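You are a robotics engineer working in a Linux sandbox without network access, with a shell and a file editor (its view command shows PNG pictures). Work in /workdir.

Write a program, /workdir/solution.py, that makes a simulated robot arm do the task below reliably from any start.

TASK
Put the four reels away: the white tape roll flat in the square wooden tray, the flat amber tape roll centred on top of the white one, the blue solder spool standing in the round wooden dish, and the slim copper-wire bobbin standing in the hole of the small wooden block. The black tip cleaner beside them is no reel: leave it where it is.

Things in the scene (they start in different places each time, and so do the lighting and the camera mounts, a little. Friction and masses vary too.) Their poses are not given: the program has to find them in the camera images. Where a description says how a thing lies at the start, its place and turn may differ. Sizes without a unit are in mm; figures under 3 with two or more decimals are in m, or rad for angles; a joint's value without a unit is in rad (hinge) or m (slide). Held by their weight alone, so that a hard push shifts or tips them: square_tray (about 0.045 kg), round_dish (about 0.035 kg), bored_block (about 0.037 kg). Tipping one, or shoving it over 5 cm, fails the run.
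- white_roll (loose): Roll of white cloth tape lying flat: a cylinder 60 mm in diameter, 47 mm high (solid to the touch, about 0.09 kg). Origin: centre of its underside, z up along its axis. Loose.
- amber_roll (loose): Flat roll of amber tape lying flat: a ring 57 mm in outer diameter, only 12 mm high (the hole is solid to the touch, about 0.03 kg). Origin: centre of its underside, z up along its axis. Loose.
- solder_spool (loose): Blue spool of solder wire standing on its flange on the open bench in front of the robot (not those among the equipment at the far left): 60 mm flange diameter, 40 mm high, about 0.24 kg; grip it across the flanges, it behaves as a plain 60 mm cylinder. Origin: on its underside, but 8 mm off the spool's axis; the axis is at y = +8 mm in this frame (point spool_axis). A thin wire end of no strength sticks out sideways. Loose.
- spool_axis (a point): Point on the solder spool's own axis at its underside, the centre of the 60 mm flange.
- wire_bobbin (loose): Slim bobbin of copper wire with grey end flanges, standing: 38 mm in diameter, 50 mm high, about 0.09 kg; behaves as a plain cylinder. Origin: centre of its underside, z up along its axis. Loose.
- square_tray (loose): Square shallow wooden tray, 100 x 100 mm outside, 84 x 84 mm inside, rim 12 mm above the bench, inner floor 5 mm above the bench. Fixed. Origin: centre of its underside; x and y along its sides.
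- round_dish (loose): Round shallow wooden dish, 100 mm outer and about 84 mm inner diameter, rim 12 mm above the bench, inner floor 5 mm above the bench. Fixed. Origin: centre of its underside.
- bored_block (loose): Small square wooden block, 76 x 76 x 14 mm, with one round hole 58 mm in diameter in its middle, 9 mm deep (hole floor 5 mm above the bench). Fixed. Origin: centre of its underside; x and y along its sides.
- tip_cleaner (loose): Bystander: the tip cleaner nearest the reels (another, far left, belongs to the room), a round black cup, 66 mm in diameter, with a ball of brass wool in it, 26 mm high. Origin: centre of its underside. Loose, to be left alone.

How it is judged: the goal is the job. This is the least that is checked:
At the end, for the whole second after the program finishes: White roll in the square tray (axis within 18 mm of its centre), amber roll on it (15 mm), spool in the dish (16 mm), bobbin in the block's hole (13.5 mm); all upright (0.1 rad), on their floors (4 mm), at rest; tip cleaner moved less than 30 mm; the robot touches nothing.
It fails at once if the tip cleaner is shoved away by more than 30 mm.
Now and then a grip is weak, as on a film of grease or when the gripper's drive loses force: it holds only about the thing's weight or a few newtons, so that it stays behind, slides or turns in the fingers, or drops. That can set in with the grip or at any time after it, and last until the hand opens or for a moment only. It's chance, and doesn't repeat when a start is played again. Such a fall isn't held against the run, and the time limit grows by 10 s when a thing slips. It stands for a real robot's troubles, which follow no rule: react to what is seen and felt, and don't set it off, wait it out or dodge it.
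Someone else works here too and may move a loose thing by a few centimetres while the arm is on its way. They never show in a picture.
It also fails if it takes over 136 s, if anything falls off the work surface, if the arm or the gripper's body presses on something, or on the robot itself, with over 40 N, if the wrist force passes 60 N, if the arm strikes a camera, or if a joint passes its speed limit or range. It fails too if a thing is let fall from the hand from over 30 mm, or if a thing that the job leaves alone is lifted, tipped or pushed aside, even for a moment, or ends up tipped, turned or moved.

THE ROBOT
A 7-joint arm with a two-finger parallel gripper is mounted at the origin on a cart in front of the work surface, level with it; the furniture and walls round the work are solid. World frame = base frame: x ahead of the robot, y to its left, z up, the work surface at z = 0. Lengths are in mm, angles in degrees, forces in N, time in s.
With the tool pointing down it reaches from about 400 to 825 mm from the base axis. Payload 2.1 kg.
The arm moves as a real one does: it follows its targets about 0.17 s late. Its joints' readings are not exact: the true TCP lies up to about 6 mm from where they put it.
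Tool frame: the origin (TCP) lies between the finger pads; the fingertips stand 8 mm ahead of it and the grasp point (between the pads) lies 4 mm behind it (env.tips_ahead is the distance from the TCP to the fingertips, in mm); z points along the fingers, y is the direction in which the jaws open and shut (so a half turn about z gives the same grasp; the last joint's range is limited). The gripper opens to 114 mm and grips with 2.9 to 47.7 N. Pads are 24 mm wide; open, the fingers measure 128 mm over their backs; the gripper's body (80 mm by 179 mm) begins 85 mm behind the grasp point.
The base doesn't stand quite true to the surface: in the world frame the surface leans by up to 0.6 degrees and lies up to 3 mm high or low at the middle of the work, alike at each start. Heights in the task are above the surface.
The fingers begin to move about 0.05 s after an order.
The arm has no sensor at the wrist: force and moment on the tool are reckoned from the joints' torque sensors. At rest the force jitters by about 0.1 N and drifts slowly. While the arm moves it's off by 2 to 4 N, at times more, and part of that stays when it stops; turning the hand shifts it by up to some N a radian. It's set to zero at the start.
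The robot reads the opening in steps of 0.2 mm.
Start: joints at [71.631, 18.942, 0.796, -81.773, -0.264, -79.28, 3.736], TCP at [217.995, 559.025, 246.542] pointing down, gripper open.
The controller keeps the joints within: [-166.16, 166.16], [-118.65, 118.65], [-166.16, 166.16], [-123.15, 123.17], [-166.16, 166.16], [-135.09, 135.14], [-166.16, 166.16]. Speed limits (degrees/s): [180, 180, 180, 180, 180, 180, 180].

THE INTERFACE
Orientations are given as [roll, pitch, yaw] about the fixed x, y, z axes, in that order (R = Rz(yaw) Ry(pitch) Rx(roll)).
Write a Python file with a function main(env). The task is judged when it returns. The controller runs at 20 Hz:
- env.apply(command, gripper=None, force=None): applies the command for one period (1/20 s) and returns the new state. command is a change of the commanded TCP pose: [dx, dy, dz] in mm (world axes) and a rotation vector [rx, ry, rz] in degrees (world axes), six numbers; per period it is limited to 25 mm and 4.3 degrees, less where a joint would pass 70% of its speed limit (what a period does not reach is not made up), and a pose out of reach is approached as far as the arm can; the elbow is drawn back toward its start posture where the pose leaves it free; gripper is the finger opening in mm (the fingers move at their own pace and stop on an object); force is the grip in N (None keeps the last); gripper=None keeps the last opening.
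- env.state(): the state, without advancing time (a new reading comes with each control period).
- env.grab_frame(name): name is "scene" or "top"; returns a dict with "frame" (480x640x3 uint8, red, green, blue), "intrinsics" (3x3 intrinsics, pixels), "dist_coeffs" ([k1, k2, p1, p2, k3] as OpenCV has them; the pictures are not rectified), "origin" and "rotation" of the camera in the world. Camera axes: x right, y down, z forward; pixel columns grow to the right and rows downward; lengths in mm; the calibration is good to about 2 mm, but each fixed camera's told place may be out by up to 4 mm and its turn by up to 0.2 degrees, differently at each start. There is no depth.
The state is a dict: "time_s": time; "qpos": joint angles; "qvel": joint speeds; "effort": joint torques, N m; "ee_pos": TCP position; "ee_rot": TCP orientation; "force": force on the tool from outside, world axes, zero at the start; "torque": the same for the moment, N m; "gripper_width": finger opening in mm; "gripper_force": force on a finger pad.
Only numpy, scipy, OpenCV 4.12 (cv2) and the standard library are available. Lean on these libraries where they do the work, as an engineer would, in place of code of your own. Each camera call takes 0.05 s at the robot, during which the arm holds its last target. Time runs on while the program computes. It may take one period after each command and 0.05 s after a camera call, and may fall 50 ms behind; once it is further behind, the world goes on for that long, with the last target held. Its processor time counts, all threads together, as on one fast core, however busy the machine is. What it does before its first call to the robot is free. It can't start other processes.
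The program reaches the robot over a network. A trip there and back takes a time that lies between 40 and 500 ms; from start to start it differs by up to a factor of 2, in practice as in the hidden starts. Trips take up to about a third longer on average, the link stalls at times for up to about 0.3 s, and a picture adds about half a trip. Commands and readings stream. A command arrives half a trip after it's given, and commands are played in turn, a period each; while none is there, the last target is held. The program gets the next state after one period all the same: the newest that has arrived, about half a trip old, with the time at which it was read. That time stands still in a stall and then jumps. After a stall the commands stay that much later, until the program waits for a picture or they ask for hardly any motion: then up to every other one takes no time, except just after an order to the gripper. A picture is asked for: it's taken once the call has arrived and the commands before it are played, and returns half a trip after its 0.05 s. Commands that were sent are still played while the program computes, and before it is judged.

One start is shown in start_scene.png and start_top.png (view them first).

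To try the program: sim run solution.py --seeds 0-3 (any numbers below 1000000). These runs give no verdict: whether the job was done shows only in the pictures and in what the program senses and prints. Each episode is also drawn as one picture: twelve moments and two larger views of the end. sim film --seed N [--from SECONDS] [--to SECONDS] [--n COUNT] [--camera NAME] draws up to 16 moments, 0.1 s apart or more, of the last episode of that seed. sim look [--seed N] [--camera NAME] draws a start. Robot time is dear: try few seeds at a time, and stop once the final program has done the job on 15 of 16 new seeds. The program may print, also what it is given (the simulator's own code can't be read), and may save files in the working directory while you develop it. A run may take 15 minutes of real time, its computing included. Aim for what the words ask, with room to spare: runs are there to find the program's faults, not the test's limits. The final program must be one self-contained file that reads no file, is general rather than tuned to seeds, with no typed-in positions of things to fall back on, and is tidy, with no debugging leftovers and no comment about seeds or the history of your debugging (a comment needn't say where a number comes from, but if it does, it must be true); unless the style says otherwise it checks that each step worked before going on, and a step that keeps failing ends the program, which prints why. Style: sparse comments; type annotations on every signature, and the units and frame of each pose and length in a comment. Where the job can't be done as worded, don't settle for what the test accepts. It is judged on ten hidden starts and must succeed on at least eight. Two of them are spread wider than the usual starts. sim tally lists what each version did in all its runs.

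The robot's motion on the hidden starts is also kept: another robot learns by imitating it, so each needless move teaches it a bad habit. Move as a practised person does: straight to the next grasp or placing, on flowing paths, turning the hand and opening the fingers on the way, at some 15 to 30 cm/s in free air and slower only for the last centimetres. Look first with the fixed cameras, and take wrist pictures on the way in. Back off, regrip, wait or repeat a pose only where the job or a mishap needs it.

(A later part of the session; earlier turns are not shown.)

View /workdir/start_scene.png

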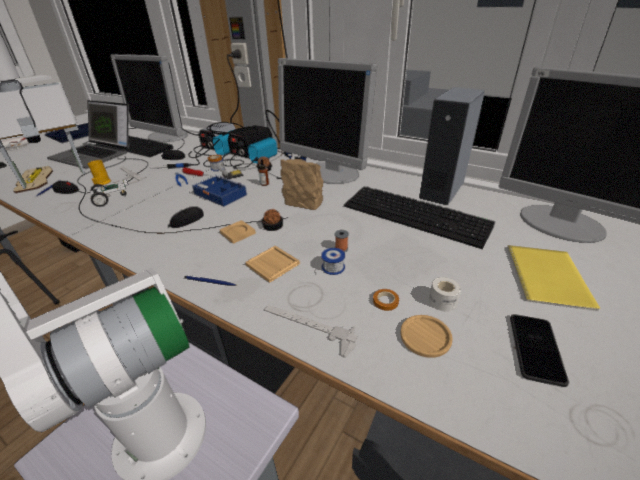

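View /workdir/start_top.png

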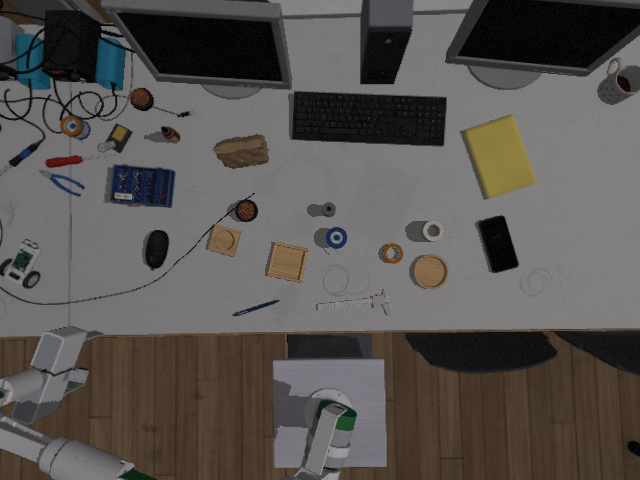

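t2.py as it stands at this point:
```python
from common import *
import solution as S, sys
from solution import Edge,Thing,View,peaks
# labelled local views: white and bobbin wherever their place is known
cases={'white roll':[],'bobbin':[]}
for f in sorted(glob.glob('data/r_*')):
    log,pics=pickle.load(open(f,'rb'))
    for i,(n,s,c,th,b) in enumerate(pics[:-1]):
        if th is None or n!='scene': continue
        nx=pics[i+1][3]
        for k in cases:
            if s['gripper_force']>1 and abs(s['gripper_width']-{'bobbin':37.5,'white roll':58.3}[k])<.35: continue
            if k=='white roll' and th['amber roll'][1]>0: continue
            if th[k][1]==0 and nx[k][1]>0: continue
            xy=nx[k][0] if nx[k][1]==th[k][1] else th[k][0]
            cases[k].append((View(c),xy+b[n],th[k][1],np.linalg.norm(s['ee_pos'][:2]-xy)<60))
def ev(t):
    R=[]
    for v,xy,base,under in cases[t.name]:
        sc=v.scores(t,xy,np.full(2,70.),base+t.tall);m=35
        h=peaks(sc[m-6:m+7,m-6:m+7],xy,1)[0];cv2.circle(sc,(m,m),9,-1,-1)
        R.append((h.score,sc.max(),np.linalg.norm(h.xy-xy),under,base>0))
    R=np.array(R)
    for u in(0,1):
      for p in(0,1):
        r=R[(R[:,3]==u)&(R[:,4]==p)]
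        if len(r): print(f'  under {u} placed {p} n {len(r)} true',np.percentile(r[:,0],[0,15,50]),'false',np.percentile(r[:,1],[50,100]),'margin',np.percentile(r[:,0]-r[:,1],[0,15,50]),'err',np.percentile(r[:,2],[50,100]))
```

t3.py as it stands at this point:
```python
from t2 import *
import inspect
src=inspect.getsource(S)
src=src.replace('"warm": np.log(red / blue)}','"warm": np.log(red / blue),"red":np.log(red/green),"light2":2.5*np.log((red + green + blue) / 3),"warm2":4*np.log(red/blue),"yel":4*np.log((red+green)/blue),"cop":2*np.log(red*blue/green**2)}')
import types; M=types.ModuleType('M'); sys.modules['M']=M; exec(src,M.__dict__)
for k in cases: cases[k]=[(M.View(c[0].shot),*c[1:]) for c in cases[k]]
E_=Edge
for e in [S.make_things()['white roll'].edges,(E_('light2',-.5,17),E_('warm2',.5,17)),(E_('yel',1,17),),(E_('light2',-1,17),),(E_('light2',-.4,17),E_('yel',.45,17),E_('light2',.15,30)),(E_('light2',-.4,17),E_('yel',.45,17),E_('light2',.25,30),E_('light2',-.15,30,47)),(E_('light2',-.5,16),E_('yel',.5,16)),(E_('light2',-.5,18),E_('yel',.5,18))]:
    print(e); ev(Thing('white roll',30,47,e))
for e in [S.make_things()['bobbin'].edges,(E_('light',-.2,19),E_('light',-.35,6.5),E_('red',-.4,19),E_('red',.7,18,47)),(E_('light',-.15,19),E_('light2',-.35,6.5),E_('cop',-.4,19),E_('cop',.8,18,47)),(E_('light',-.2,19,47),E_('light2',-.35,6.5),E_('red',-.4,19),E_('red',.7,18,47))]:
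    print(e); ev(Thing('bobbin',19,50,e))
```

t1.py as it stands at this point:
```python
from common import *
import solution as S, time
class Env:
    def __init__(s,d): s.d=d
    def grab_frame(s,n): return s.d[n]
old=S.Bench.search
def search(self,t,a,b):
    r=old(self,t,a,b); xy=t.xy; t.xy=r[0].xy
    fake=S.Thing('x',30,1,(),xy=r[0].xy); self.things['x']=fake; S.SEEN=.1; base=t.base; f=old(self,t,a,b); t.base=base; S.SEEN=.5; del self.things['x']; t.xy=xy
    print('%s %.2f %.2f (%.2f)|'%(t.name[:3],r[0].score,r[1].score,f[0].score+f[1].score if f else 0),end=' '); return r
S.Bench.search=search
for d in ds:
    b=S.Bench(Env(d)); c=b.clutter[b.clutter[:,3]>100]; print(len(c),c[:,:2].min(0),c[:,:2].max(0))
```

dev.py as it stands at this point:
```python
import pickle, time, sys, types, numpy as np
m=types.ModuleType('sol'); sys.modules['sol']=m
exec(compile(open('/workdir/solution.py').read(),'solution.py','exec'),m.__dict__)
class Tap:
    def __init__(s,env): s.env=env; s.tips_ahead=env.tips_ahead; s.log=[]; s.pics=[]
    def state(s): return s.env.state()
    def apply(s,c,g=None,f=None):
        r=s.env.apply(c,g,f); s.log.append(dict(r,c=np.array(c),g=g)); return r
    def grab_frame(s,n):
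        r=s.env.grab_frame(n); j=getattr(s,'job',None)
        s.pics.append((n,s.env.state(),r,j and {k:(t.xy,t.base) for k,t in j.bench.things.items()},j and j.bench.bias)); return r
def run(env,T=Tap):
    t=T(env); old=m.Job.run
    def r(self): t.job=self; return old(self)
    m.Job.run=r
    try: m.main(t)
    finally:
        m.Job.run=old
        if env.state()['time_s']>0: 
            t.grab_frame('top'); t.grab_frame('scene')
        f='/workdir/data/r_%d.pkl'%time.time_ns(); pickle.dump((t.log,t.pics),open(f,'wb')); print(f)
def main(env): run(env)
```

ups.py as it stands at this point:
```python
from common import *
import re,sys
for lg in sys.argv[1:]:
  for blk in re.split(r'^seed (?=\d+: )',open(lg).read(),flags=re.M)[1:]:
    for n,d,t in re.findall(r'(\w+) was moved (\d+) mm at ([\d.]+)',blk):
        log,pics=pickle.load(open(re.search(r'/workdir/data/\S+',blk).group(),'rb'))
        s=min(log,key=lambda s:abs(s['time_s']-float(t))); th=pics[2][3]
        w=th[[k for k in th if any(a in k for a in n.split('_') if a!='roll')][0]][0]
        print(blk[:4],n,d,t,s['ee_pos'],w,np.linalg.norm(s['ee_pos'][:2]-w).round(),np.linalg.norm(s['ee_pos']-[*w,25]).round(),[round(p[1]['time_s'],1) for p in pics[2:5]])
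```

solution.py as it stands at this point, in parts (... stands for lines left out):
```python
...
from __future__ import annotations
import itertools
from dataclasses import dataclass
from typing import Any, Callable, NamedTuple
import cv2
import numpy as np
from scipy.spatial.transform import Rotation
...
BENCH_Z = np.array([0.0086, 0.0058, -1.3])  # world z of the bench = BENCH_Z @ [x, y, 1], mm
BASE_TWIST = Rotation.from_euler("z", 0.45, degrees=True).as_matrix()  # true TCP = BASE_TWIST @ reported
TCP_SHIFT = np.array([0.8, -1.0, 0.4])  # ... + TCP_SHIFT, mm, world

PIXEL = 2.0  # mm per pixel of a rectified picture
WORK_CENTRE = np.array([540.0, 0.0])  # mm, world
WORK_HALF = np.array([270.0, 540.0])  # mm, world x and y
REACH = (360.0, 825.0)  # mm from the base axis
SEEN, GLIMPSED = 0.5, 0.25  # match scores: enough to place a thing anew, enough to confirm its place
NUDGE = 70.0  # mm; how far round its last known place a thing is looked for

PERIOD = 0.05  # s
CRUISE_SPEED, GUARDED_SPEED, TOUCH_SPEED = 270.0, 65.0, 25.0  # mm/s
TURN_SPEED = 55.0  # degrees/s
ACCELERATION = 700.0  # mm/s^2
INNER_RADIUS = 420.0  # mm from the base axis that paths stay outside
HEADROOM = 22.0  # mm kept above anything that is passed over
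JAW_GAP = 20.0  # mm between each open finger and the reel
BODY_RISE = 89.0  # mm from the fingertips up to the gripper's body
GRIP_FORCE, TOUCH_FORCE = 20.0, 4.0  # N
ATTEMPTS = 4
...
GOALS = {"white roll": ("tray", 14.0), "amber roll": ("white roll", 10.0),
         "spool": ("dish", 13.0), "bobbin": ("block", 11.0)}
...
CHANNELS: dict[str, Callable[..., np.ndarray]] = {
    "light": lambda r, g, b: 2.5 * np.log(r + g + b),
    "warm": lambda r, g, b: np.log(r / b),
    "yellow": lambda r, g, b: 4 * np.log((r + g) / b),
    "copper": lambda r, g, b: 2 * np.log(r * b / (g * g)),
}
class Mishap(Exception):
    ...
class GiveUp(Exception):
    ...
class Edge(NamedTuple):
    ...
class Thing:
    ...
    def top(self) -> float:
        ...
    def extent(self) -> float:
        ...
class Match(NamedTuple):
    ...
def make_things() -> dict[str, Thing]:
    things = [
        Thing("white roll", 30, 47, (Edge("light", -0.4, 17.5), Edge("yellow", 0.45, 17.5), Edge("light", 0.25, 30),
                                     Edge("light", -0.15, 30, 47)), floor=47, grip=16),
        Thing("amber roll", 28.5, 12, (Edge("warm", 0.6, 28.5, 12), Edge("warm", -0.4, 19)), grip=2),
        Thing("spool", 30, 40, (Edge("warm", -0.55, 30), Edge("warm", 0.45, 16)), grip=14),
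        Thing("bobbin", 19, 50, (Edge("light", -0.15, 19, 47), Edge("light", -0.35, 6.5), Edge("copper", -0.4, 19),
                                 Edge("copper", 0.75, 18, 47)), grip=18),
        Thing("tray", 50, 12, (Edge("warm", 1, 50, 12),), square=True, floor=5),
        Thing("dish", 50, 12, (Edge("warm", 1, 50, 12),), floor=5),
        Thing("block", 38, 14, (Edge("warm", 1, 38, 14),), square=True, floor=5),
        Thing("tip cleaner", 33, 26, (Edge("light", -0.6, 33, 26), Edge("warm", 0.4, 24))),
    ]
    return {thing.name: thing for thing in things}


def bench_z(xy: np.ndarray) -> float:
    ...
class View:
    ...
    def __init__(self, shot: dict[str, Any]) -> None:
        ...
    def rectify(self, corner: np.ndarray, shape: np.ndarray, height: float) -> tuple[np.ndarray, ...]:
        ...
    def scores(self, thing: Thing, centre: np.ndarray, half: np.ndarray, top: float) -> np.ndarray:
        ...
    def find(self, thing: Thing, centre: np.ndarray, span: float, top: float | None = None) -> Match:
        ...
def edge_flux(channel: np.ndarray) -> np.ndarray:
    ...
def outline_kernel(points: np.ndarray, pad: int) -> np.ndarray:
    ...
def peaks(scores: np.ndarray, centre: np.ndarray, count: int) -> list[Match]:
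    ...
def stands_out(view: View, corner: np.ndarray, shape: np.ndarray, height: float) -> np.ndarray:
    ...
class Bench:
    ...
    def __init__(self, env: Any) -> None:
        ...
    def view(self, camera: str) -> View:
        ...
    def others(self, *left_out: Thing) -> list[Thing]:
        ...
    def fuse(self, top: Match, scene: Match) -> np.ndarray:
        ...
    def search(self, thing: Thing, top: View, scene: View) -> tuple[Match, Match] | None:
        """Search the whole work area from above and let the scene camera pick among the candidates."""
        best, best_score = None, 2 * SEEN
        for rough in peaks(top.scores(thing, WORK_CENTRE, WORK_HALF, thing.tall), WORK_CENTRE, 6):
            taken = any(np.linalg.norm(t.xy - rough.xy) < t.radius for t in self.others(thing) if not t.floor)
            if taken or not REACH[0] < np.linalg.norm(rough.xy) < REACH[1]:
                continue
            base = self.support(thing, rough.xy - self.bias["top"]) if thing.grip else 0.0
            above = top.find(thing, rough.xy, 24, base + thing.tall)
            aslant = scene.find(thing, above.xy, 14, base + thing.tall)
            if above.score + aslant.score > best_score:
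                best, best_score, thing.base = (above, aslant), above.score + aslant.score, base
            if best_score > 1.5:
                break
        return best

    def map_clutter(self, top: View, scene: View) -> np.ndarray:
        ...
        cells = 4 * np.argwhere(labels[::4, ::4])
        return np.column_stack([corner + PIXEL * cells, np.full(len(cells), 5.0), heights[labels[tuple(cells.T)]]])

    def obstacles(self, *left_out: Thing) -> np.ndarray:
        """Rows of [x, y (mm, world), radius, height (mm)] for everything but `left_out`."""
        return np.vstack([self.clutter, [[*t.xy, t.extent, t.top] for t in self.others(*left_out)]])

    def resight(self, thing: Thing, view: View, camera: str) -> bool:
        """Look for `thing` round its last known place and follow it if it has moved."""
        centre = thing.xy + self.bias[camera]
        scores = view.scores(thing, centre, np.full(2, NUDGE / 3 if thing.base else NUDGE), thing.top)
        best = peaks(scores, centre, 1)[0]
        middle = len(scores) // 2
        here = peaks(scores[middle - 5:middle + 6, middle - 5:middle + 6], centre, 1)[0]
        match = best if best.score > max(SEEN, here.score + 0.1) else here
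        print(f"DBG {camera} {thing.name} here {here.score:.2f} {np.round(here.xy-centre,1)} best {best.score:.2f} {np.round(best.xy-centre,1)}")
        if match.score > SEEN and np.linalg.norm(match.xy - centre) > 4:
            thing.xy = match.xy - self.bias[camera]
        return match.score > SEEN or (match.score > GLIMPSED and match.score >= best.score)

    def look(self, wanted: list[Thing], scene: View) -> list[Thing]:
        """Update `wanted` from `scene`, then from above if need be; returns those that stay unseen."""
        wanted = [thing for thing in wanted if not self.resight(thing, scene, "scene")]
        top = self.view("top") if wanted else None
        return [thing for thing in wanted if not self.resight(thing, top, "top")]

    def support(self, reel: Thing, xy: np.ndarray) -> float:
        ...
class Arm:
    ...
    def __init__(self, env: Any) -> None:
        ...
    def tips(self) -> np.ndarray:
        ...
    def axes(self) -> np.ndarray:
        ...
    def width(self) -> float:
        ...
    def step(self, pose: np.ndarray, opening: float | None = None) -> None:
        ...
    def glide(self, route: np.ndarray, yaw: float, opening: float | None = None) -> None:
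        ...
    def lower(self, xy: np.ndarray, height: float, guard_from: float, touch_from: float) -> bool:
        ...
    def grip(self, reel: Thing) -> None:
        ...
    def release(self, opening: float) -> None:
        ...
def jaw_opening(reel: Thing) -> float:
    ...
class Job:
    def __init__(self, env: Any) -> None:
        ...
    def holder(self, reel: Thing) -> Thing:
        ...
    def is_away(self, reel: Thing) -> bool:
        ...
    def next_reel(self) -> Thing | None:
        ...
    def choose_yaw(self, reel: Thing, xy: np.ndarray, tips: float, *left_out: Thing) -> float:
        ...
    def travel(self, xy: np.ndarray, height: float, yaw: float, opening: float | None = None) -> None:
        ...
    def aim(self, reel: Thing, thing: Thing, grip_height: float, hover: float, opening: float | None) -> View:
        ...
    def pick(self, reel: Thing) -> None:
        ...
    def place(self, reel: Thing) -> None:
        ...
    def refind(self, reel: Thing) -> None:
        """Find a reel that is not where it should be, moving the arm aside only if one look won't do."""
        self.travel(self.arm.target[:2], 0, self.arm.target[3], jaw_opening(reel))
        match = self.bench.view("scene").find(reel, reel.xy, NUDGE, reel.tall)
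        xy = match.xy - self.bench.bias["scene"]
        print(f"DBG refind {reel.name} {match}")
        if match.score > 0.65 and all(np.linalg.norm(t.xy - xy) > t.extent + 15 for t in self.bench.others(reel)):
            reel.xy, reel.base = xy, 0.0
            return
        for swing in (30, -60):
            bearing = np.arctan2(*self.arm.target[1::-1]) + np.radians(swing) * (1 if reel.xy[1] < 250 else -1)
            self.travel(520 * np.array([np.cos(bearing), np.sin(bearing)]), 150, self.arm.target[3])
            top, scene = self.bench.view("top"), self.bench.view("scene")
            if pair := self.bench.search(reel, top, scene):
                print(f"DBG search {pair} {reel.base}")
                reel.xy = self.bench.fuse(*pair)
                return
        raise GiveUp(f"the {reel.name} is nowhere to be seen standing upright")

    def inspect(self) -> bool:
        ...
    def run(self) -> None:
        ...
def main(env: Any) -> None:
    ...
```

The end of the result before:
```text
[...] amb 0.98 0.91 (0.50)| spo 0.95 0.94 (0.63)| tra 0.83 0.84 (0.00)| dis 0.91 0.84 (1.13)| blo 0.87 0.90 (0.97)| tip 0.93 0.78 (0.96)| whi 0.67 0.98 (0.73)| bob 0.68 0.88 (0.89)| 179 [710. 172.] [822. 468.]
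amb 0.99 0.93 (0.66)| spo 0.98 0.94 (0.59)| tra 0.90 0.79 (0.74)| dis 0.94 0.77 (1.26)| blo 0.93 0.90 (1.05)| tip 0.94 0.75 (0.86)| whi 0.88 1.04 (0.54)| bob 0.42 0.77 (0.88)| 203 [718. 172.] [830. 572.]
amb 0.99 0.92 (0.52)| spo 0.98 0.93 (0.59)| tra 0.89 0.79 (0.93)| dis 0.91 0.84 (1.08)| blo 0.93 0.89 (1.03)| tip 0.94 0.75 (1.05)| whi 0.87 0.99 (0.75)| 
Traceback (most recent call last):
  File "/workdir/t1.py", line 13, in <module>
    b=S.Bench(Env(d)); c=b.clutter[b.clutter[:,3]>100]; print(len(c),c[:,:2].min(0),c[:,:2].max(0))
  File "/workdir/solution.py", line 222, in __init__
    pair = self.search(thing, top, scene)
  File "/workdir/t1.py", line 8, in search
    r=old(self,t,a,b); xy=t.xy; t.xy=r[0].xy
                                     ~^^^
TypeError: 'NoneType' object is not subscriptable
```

```bash
cd /workdir; cat > t3.py <<'E'
from t2 import *
E_=Edge
opts=[(E_('light',-a,19),E_('light',-b,19,47),E_('light',-h,6.5),E_('copper',-c,19),E_('copper',d,18,47),E_('warm',-w,19)) for a,b,h,c,d,w in [(.2,.1,.4,.55,.55,0),(.3,0,.35,.5,.6,0),(.15,.15,.4,.5,.6,0),(.15,.15,.4,.45,.55,.2),(.1,.15,.45,.5,.6,.2)]]
truth=[]
for d in ds:
    a,b=View(d['top']),View(d['scene']);t=Thing('bobbin',19,50,opts[0])
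    c=[(b.find(t,m.xy,14).score,m) for m in peaks(a.scores(t,S.WORK_CENTRE,S.WORK_HALF,50),S.WORK_CENTRE,25)]
    truth.append(max(c,key=lambda x:x[0])[1].xy)
for e in opts:
    t=Thing('bobbin',19,50,e);print([x.weight for x in e]);ev(t);o=[]
    for d,xy in zip(ds,truth):
        a,b=View(d['top']),View(d['scene']);P=[m for m in peaks(a.scores(t,S.WORK_CENTRE,S.WORK_HALF,50),S.WORK_CENTRE,25) if 360<np.linalg.norm(m.xy)<825]
        k=[np.linalg.norm(m.xy-xy)<6 for m in P].index(True);sc=[m.score+b.find(t,m.xy,14).score for m in P];o.append((k,P[k].score,sc.pop(k),max(sc)))
    print(np.array(o).T)
E
python3 t3.py
```

```text
[-0.2, -0.1, -0.4, -0.55, 0.55, 0]
  under 0 placed 0 n 23 true [0.09 0.56 0.83] false [0.41 0.52] margin [-0.26  0.16  0.41] err [ 0.8  13.99]
  under 0 placed 1 n 47 true [0.11 0.62 0.89] false [0.43 0.62] margin [-0.26  0.16  0.49] err [ 1.63 18.38]
  under 1 placed 0 n 8 true [0.69 0.82 0.93] false [0.39 0.51] margin [0.32 0.36 0.51] err [0.81 1.43]
  under 1 placed 1 n 2 true [0.85 0.85 0.87] false [0.39 0.42] margin [0.42 0.44 0.49] err [1.9  2.64]
[[0.   0.   0.   0.   0.   0.   0.   0.   1.   0.   0.   0.   0.   0.   0.   0.  ]
 [0.58 0.57 0.64 0.56 0.61 0.67 0.61 0.69 0.54 0.56 0.62 0.68 0.68 0.5  0.59 0.6 ]
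 [1.5  1.47 1.56 1.34 1.39 1.25 1.5  1.57 1.46 1.39 1.5  1.61 1.53 1.39 1.46 1.47]
 [0.9  0.88 0.98 0.96 1.03 0.8  0.86 0.89 0.81 0.85 0.79 0.92 0.9  0.9  0.86 0.99]]
[-0.3, 0, -0.35, -0.5, 0.6, 0]
  under 0 placed 0 n 23 true [0.08 0.45 0.74] false [0.39 0.51] margin [-0.26  0.07  0.27] err [ 0.69 13.87]
  under 0 placed 1 n 47 true [0.1  0.55 0.83] false [0.42 0.56] margin [-0.25  0.09  0.44] err [ 1.67 18.38]
  under 1 placed 0 n 8 true [0.59 0.71 0.87] false [0.37 0.51] margin [0.24 0.25 0.49] err [0.77 1.29]
  under 1 placed 1 n 2 true [0.81 0.82 0.83] false [0.37 0.41] margin [0.4  0.41 0.46] err [2.08 2.66]
[[0.   0.   0.   0.   0.   0.   0.   0.   1.   0.   0.   0.   0.   0.   0.   0.  ]
 [0.56 0.5  0.57 0.56 0.58 0.64 0.56 0.61 0.47 0.51 0.6  0.66 0.6  0.49 0.53 0.55]
 [1.4  1.32 1.4  1.27 1.26 1.1  1.37 1.39 1.3  1.27 1.42 1.53 1.36 1.32 1.33 1.36]
 [0.84 0.79 0.92 0.86 0.98 0.76 0.82 0.82 0.73 0.82 0.8  0.87 0.84 0.81 0.77 0.94]]
[-0.15, -0.15, -0.4, -0.5, 0.6, 0]
  under 0 placed 0 n 23 true [0.09 0.64 0.87] false [0.4  0.53] margin [-0.25  0.24  0.46] err [ 0.76 13.99]
  under 0 placed 1 n 47 true [0.11 0.7  0.94] false [0.41 0.61] margin [-0.25  0.2   0.53] err [ 1.05 16.99]
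  under 1 placed 0 n 8 true [0.75 0.87 0.96] false [0.39 0.49] margin [0.36 0.44 0.55] err [0.74 1.25]
  under 1 placed 1 n 2 true [0.89 0.9  0.92] false [0.37 0.4 ] margin [0.5  0.51 0.55] err [1.84 2.49]
[[0.   0.   0.   0.   0.   0.   0.   0.   1.   0.   0.   0.   0.   0.   0.   0.  ]
 [0.63 0.57 0.65 0.62 0.64 0.73 0.65 0.67 0.52 0.61 0.68 0.71 0.65 0.55 0.61 0.63]
 [1.59 1.51 1.61 1.47 1.49 1.39 1.58 1.56 1.48 1.49 1.62 1.71 1.52 1.51 1.53 1.57]
 [0.84 0.92 0.94 0.95 1.05 0.79 0.84 0.89 0.82 0.87 0.83 0.93 0.92 0.91 0.85 0.93]]
[-0.15, -0.15, -0.4, -0.45, 0.55, -0.2]
  under 0 placed 0 n 23 true [0.09 0.73 0.93] false [0.39 0.51] margin [-0.25  0.34  0.48] err [ 0.67 14.02]
  under 0 placed 1 n 47 true [0.11 0.81 1.01] false [0.39 0.6 ] margin [-0.25  0.33  0.62] err [ 1.71 16.91]
  under 1 placed 0 n 8 true [0.8  0.91 1.02] false [0.38 0.52] margin [0.42 0.46 0.61] err [0.77 1.2 ]
  under 1 placed 1 n 2 true [0.95 0.97 1.  ] false [0.37 0.4 ] margin [0.55 0.58 0.63] err [2.08 2.68]
[[0.   0.   0.   0.   0.   0.   0.   0.   0.   0.   0.   0.   0.   0.   0.   0.  ]
 [0.68 0.66 0.67 0.65 0.67 0.8  0.7  0.76 0.59 0.6  0.72 0.81 0.7  0.58 0.69 0.69]
 [1.74 1.67 1.66 1.58 1.56 1.53 1.7  1.7  1.63 1.54 1.72 1.87 1.6  1.6  1.67 1.69]
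 [0.92 0.84 1.03 0.94 1.05 0.86 0.91 0.91 0.85 0.93 0.84 0.95 1.04 1.04 0.8  0.84]]
[-0.1, -0.15, -0.45, -0.5, 0.6, -0.2]
  under 0 placed 0 n 23 true [0.1  0.82 1.  ] false [0.41 0.55] margin [-0.26  0.4   0.56] err [ 0.61 14.06]
  under 0 placed 1 n 47 true [0.12 0.89 1.06] false [0.42 0.64] margin [-0.26  0.38  0.65] err [ 1.67 16.9 ]
  under 1 placed 0 n 8 true [0.89 1.   1.07] false [0.42 0.53] margin [0.48 0.53 0.62] err [0.71 1.23]
  under 1 placed 1 n 2 true [0.99 1.01 1.05] false [0.4  0.42] margin [0.57 0.6  0.65] err [2.   2.62]
[[0.   0.   0.   0.   0.   0.   0.   0.   0.   0.   0.   0.   0.   0.   0.   0.  ]
 [0.71 0.69 0.7  0.68 0.69 0.83 0.72 0.76 0.62 0.63 0.76 0.81 0.71 0.61 0.73 0.7 ]
 [1.81 1.74 1.74 1.67 1.68 1.66 1.77 1.75 1.73 1.62 1.8  1.93 1.65 1.69 1.77 1.74]
 [0.99 0.88 1.1  1.   1.1  0.89 0.95 0.95 0.93 0.96 0.92 1.   1.11 1.13 0.85 0.9 ]]
```

```bash
cd /workdir; python3 - <<'E'
s=open('solution.py').read()
def rep(a,b):
    global s
    assert s.count(a)==1,a
    s=s.replace(a,b)
i=s.index('        Thing("bobbin"');j=s.index('        Thing("tray"')
s=s[:i]+'''        Thing("bobbin", 19, 50, (Edge("light", -0.1, 19), Edge("light", -0.12, 19, 47), Edge("light", -0.4, 6.5),
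                                 Edge("copper", -0.45, 19), Edge("copper", 0.53, 18, 47), Edge("warm", -0.18, 19)),
              grip=18),
'''+s[j:]
rep('''SEEN, GLIMPSED = 0.5, 0.25  # match scores: enough to place a thing anew, enough to confirm its place''','''CLEAR, SEEN, GLIMPSED = 0.62, 0.48, 0.3  # match scores, from surest to least sure''')
rep("None, 2 * SEEN","None, 2 * CLEAR")
rep("if match.score > 0.65 and","if match.score > CLEAR and")
rep("view: View, camera: str) -> bool:","view: View, camera: str, least: float = CLEAR) -> bool:")
rep('''follow it if it has moved."""
        centre''','''follow it on a score of at least `least`."""
        centre''')
rep("max(SEEN, here.score + 0.1)","max(least, here.score + 0.15)")
rep("if match.score > SEEN and np","if match.score > least and np")
rep("return match.score > SEEN or (","return match.score > least or (")
rep('self.resight(thing, scene, "scene")]','self.resight(thing, scene, "scene", SEEN)]')
open('solution.py','w').write(s)
E
sed -i 's/S.SEEN=.1/S.CLEAR=.1/;s/S.SEEN=.5/S.CLEAR=.62/' t1.py; python3 t1.py | cut -c1-190
sim run dev.py --seeds 8-15 > run2.log; grep -v "DBG scene\|DBG top\|drawn\|DBG grip" run2.log; python3 ups.py run2.log
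```

```text
amb 0.99 0.96 (0.57)| spo 0.98 0.96 (0.64)| tra 0.92 0.85 (0.97)| dis 0.95 0.84 (1.19)| blo 0.95 0.90 (1.00)| tip 0.95 0.76 (0.99)| whi 0.90 1.03 (0.80)| bob 0.89 0.97 (1.02)| 211 [614. 172.
amb 0.99 0.88 (0.56)| spo 0.98 0.90 (0.60)| tra 0.91 0.81 (0.00)| dis 0.90 0.68 (1.22)| blo 0.93 0.87 (1.01)| tip 0.96 0.74 (0.94)| whi 0.90 1.04 (0.91)| bob 0.96 0.94 (0.82)| 204 [718. 172.
amb 0.98 0.92 (0.55)| spo 0.97 0.96 (0.66)| tra 0.90 0.76 (0.94)| dis 0.94 0.81 (1.16)| blo 0.90 0.85 (1.08)| tip 0.96 0.78 (0.93)| whi 0.89 1.00 (1.02)| bob 0.64 0.93 (0.76)| 211 [614. 172.
amb 0.99 0.96 (0.69)| spo 0.97 0.97 (0.67)| tra 0.92 0.82 (0.75)| dis 0.95 0.83 (1.17)| blo 0.92 0.85 (1.03)| tip 0.96 0.78 (0.84)| whi 0.89 1.02 (0.76)| bob 0.86 0.88 (0.93)| 208 [614. 164.
amb 0.99 0.98 (0.65)| spo 0.95 0.95 (0.62)| tra 0.93 0.86 (0.00)| dis 0.96 0.87 (1.18)| blo 0.94 0.90 (1.07)| tip 0.91 0.67 (0.99)| whi 0.92 0.99 (0.70)| bob 0.81 0.88 (0.76)| 206 [718. 172.
amb 0.99 0.88 (0.54)| spo 0.98 0.94 (0.67)| tra 0.91 0.86 (1.28)| dis 0.89 0.78 (1.17)| blo 0.91 0.88 (1.05)| tip 0.95 0.76 (1.04)| whi 0.78 0.97 (0.81)| bob 0.92 0.73 (0.74)| 204 [710. 172.
amb 0.98 0.91 (0.50)| spo 0.95 0.94 (0.63)| tra 0.83 0.84 (0.00)| dis 0.91 0.84 (1.13)| blo 0.87 0.90 (0.97)| tip 0.93 0.78 (0.96)| whi 0.67 0.98 (0.73)| bob 0.77 0.93 (0.82)| 179 [710. 172.
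amb 0.99 0.93 (0.66)| spo 0.98 0.94 (0.59)| tra 0.90 0.79 (0.74)| dis 0.94 0.77 (1.26)| blo 0.93 0.90 (1.05)| tip 0.94 0.75 (0.86)| whi 0.88 1.04 (0.54)| bob 0.68 0.87 (0.81)| 203 [718. 172.
amb 0.99 0.92 (0.52)| spo 0.98 0.93 (0.59)| tra 0.89 0.79 (0.93)| dis 0.91 0.84 (1.08)| blo 0.93 0.89 (1.03)| tip 0.94 0.75 (1.05)| whi 0.87 0.99 (0.75)| bob 0.88 0.97 (0.66)| 208 [710. 172.
amb 0.98 0.91 (0.56)| spo 0.98 0.94 (0.65)| tra 0.91 0.89 (0.81)| dis 0.92 0.88 (1.25)| blo 0.92 0.87 (0.99)| tip 0.94 0.79 (0.86)| whi 0.76 1.04 (0.91)| bob 0.70 0.86 (0.81)| 208 [718. 172.
amb 0.98 0.92 (0.50)| spo 0.97 0.94 (0.48)| tra 0.92 0.87 (0.96)| dis 0.92 0.86 (1.11)| blo 0.92 0.86 (0.98)| tip 0.91 0.72 (0.80)| whi 0.80 1.00 (0.75)| bob 0.74 0.92 (0.79)| 192 [718. 172.
amb 0.99 0.96 (0.63)| spo 0.97 0.95 (0.59)| tra 0.90 0.85 (0.97)| dis 0.93 0.88 (1.17)| blo 0.94 0.94 (1.00)| tip 0.94 0.81 (0.98)| whi 0.85 1.02 (0.52)| bob 0.74 0.99 (0.74)| 211 [710. 164.
amb 0.99 0.95 (0.53)| spo 0.97 0.87 (0.67)| tra 0.93 0.73 (0.96)| dis 0.92 0.67 (1.12)| blo 0.92 0.87 (1.06)| tip 0.96 0.71 (0.87)| whi 0.84 1.05 (0.60)| bob 0.69 0.82 (0.74)| 205 [710. 172.
amb 0.99 0.95 (0.59)| spo 0.96 0.94 (0.58)| tra 0.94 0.87 (0.71)| dis 0.95 0.87 (1.15)| blo 0.93 0.89 (0.99)| tip 0.93 0.78 (0.82)| whi 0.88 1.01 (0.65)| bob 0.85 0.94 (0.92)| 197 [622. 172.
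amb 0.99 0.93 (0.51)| spo 0.96 0.92 (0.60)| tra 0.91 0.83 (0.97)| dis 0.92 0.76 (1.11)| blo 0.91 0.81 (0.96)| tip 0.97 0.74 (0.87)| whi 0.83 1.01 (0.56)| bob 0.66 0.91 (0.96)| 208 [606. 172.
amb 0.98 0.93 (0.56)| spo 0.96 0.96 (0.66)| tra 0.90 0.79 (0.96)| dis 0.88 0.76 (1.12)| blo 0.91 0.84 (1.08)| tip 0.93 0.78 (0.99)| whi 0.89 0.98 (0.84)| bob 0.64 0.92 (0.94)| 186 [710. 180.
seed 8: ran (30.97 s, 0.41 s of it while the program computed)
  peaks (forces smoothed over 0.04 s; joint_speed as a share of its limit): {'wrist_N': 12.36, 'joint_speed': 0.24}; upsets: ['white_roll was moved 16 mm at 11.2 s']
  printed:
    DBG inhand bobbin 0.84 at 510 -278 yaw -18 along -1.8 res 0.5 -0.0
    DBG place bobbin touched True at -0.4 xy err [ 0.2 -0. ] t 9.75
    DBG inhand spool 0.81 at 623 -202 yaw -13 along -0.2 res 1.3 3.8
    DBG place spool touched True at -0.1 xy err [ 0.3 -0.2] t 15.3583
    DBG inhand white roll 0.73 at 437 292 yaw 23 along 0.8 res 9.3 -0.2
    DBG place white roll touched True at 0.1 xy err [ 0.1 -0.1] t 22.5417
    DBG inhand amber roll 0.76 at 435 289 yaw 31 along 0.1 res -0.4 0.6
    DBG place amber roll touched True at -0.5 xy err [-0.1  0.7] t 28.0917
    DBG end white roll [-0.5 -0.6]
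    DBG end amber roll [-0.   0.4]
    DBG end spool [ 0.6 -0.6]
    DBG end bobbin [ 0.6 -0.2]
    All four reels are put away.
    /workdir/data/r_1799216041579678019.pkl
seed 9: ran (35.7 s, 0.19 s of it while the program computed)
  peaks (forces smoothed over 0.04 s; joint_speed as a share of its limit): {'wrist_N': 16.75, 'joint_speed': 0.23}; upsets: ['white_roll was moved 22 mm at 3.5 s']
  printed:
    At 5.2 s the spool slipped from the fingers.
    DBG refind spool Match(score=0.9352459907531738, xy=array([502.37324234, 153.24158303]))
    DBG inhand spool 0.97 at 342 -256 yaw 18 along 0.0 res 0.5 1.7
    DBG place spool touched True at -0.1 xy err [ 0.  -0.1] t 11.9333
    DBG inhand white roll 1.02 at 642 -243 yaw 18 along 0.0 res 3.2 2.1
    DBG place white roll touched True at 2.0 xy err [ 0.  -0.1] t 19.1333
    DBG inhand bobbin 0.68 at 613 91 yaw 18 along -0.2 res 0.8 -0.2
    DBG place bobbin touched True at -0.1 xy err [-0. -0.] t 25.2667
    DBG inhand amber roll 0.97 at 642 -242 yaw 23 along 1.1 res 2.5 -0.6
    DBG place amber roll touched True at -1.0 xy err [ 0.1 -0.1] t 32.8417
    DBG end white roll [-0.9  0.2]
    DBG end amber roll [-3.6 -0.5]
    DBG end spool [ 0.8 -0.9]
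    DBG end bobbin [ 0.1 -0. ]
    All four reels are put away.
    /workdir/data/r_1799216078703096731.pkl
seed 10: ran (27.93 s, 0.2 s of it while the program computed)
  peaks (forces smoothed over 0.04 s; joint_speed as a share of its limit): {'wrist_N': 17.26, 'joint_speed': 0.44}
  printed:
    DBG inhand white roll 0.67 at 429 -15 yaw 62 along 1.9 res 3.1 -1.8
    DBG place white roll touched True at -0.2 xy err [0.2 0.3] t 7.45
    DBG inhand bobbin 0.87 at 433 230 yaw 49 along 0.3 res 7.2 -1.4
    DBG place bobbin touched True at 0.0 xy err [0.1 0.1] t 13.9333
    DBG inhand amber roll 0.83 at 428 -12 yaw 62 along -0.0 res -1.3 -3.4
    DBG place amber roll touched True at -0.7 xy err [-0.2  1.1] t 19.4
    DBG inhand spool 0.82 at 564 -264 yaw 33 along -0.5 res -0.5 0.9
    DBG place spool touched True at -0.1 xy err [ 0.2 -0.1] t 25.1167
    DBG end white roll [ 0.1 -0.5]
    DBG end amber roll [-0.5  0.7]
    DBG end spool [-0.6  0.1]
    DBG end bobbin [-0.7  3.8]
    All four reels are put away.
    /workdir/data/r_1799216022137734709.pkl
seed 11: ran (29.27 s, 0.19 s of it while the program computed)
  peaks (forces smoothed over 0.04 s; joint_speed as a share of its limit): {'wrist_N': 12.24, 'joint_speed': 0.19}
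  printed:
    DBG inhand white roll 0.97 at 396 261 yaw 65 along 1.4 res -4.1 3.0
    DBG place white roll touched False at -2.1 xy err [-0.8 -0.3] t 7.225
    DBG inhand bobbin 0.69 at 392 -259 yaw 37 along -0.8 res 2.6 4.8
    DBG place bobbin touched False at -2.3 xy err [-0.   0.1] t 13.9917
    DBG inhand spool 0.87 at 543 -301 yaw 29 along 0.5 res 5.0 2.8
    DBG place spool touched True at -0.1 xy err [ 0.1 -0.2] t 19.7083
    DBG inhand amber roll 0.87 at 396 261 yaw 29 along 0.1 res 2.8 1.1
    DBG place amber roll touched True at -0.4 xy err [ 0.2 -0.1] t 26.375
    DBG end white roll [1.3 0. ]
    DBG end amber roll [-0.3 -0.5]
    DBG end spool [ 0.7 -0.6]
    DBG end bobbin [-0.2  0.3]
    All four reels are put away.
    /workdir/data/r_1799216041381362303.pkl
seed 12: ran (29.45 s, 0.2 s of it while the program computed)
  peaks (forces smoothed over 0.04 s; joint_speed as a share of its limit): {'wrist_N': 8.94, 'joint_speed': 0.31}
  printed:
    DBG inhand spool 0.85 at 639 151 yaw 50 along 1.7 res 4.0 3.0
    DBG place spool touched True at -0.1 xy err [0.5 0.1] t 6.7333
    DBG inhand bobbin 0.64 at 618 -325 yaw 30 along -0.1 res 0.7 1.7
    DBG place bobbin touched True at -2.0 xy err [-0.1 -0.2] t 13.9583
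    DBG inhand white roll 0.89 at 566 26 yaw 4 along 0.7 res 2.0 1.5
    DBG place white roll touched True at -0.3 xy err [-0.1  0.2] t 20.775
    DBG inhand amber roll 0.82 at 565 26 yaw 7 along 0.1 res -1.5 1.8
    DBG place amber roll touched True at -0.6 xy err [0.3 0. ] t 26.6083
    DBG end white roll [-0.7  0.1]
    DBG end amber roll [-0.   0.2]
    DBG end spool [ 1.  -0.1]
    DBG end bobbin [0.1 0.1]
    All four reels are put away.
    /workdir/data/r_1799216077025606135.pkl
seed 13: ran (31.32 s, 0.19 s of it while the program computed)
  peaks (forces smoothed over 0.04 s; joint_speed as a share of its limit): {'wrist_N': 12.6, 'joint_speed': 0.22}; upsets: ['white_roll was moved 32 mm at 1.2 s']
  printed:
    DBG inhand white roll 0.78 at 500 -85 yaw 51 along 1.1 res 0.7 -0.3
    DBG place white roll touched True at -0.5 xy err [ 0.1 -0. ] t 8.1
    DBG inhand spool 0.82 at 424 36 yaw 72 along 0.3 res 5.2 -5.8
    DBG place spool touched True at -1.2 xy err [1.2 0.2] t 14.975
    DBG inhand amber roll 0.88 at 501 -84 yaw 51 along -0.1 res 3.9 -1.7
    DBG place amber roll touched True at -0.7 xy err [ 0.3 -0.2] t 20.4083
    DBG inhand bobbin 0.93 at 566 210 yaw 34 along 0.3 res 3.5 0.3
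    DBG place bobbin touched True at -0.1 xy err [0.2 0. ] t 28.4167
    DBG end white roll [-0.3 -0.1]
    DBG end amber roll [ 1.1 -0.1]
    DBG end spool [-3.6  3.9]
    DBG end bobbin [ 0.1 -0.2]
    All four reels are put away.
    /workdir/data/r_1799216092975077587.pkl
seed 14: ran (29.59 s, 0.22 s of it while the program computed)
  peaks (forces smoothed over 0.04 s; joint_speed as a share of its limit): {'wrist_N': 17.84, 'joint_speed': 0.22}
  printed:
    DBG inhand white roll 0.75 at 436 -267 yaw 39 along 0.6 res -0.0 5.1
    DBG place white roll touched True at -0.1 xy err [0.  0.1] t 7.85
    DBG inhand amber roll 0.88 at 436 -265 yaw 36 along -0.0 res 2.2 0.2
    DBG place amber roll touched True at 1.4 xy err [-0.2 -0.1] t 14.2333
    DBG inhand spool 0.75 at 664 57 yaw 32 along 0.4 res 2.1 3.3
    DBG place spool touched True at -0.0 xy err [ 0.  -0.5] t 20.5667
    DBG inhand bobbin 0.76 at 404 300 yaw 32 along 0.6 res 3.3 5.5
    DBG place bobbin touched True at 0.2 xy err [ 0.2 -0.2] t 26.75
    DBG end white roll [-1.   0.5]
    DBG end amber roll [-0.7  0.5]
    DBG end spool [ 0.5 -0.4]
    DBG end bobbin [-0.3  0.2]
    All four reels are put away.
    /workdir/data/r_1799216090294067155.pkl
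seed 15: ran (32.72 s, 0.17 s of it while the program computed)
  peaks (forces smoothed over 0.04 s; joint_speed as a share of its limit): {'wrist_N': 10.25, 'joint_speed': 0.38}
  printed:
    DBG inhand bobbin 0.74 at 567 20 yaw 51 along 0.7 res 1.3 -2.9
    DBG place bobbin touched True at -0.2 xy err [0.2 0.1] t 7.6333
    DBG inhand white roll 0.92 at 519 150 yaw 14 along 0.6 res 9.3 2.5
    DBG place white roll touched True at -0.4 xy err [0.  0.1] t 15.8167
    DBG inhand spool 0.76 at 531 297 yaw 21 along -0.3 res 10.5 2.9
    DBG place spool touched True at -0.0 xy err [0.2 0.2] t 24.35
    DBG inhand amber roll 0.63 at 516 149 yaw 11 along -0.1 res -1.1 4.8
    DBG place amber roll touched False at -2.4 xy err [0.3 0.1] t 29.8833
    DBG end white roll [-0.6 -0.2]
    DBG end amber roll [ 2.  -4.3]
    DBG end spool [ 3.9 -1. ]
    DBG end bobbin [-3.4  1.4]
    All four reels are put away.
    /workdir/data/r_1799216132095215416.pkl
8 run
8: r white_roll 16 11.2 [ 481.96 -159.09   82.51] [569.67  10.46] 191.0 199.0 [5.5, 8.8, 11.4]
9: r white_roll 22 3.5 [508.58 152.52  59.24] [520.44 -38.95] 192.0 195.0 [3.1, 6.2, 6.9]
13:  white_roll 32 1.2 [250.38 500.   204.34] [329.38 348.69] 171.0 248.0 [2.3, 3.0, 7.2]
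```

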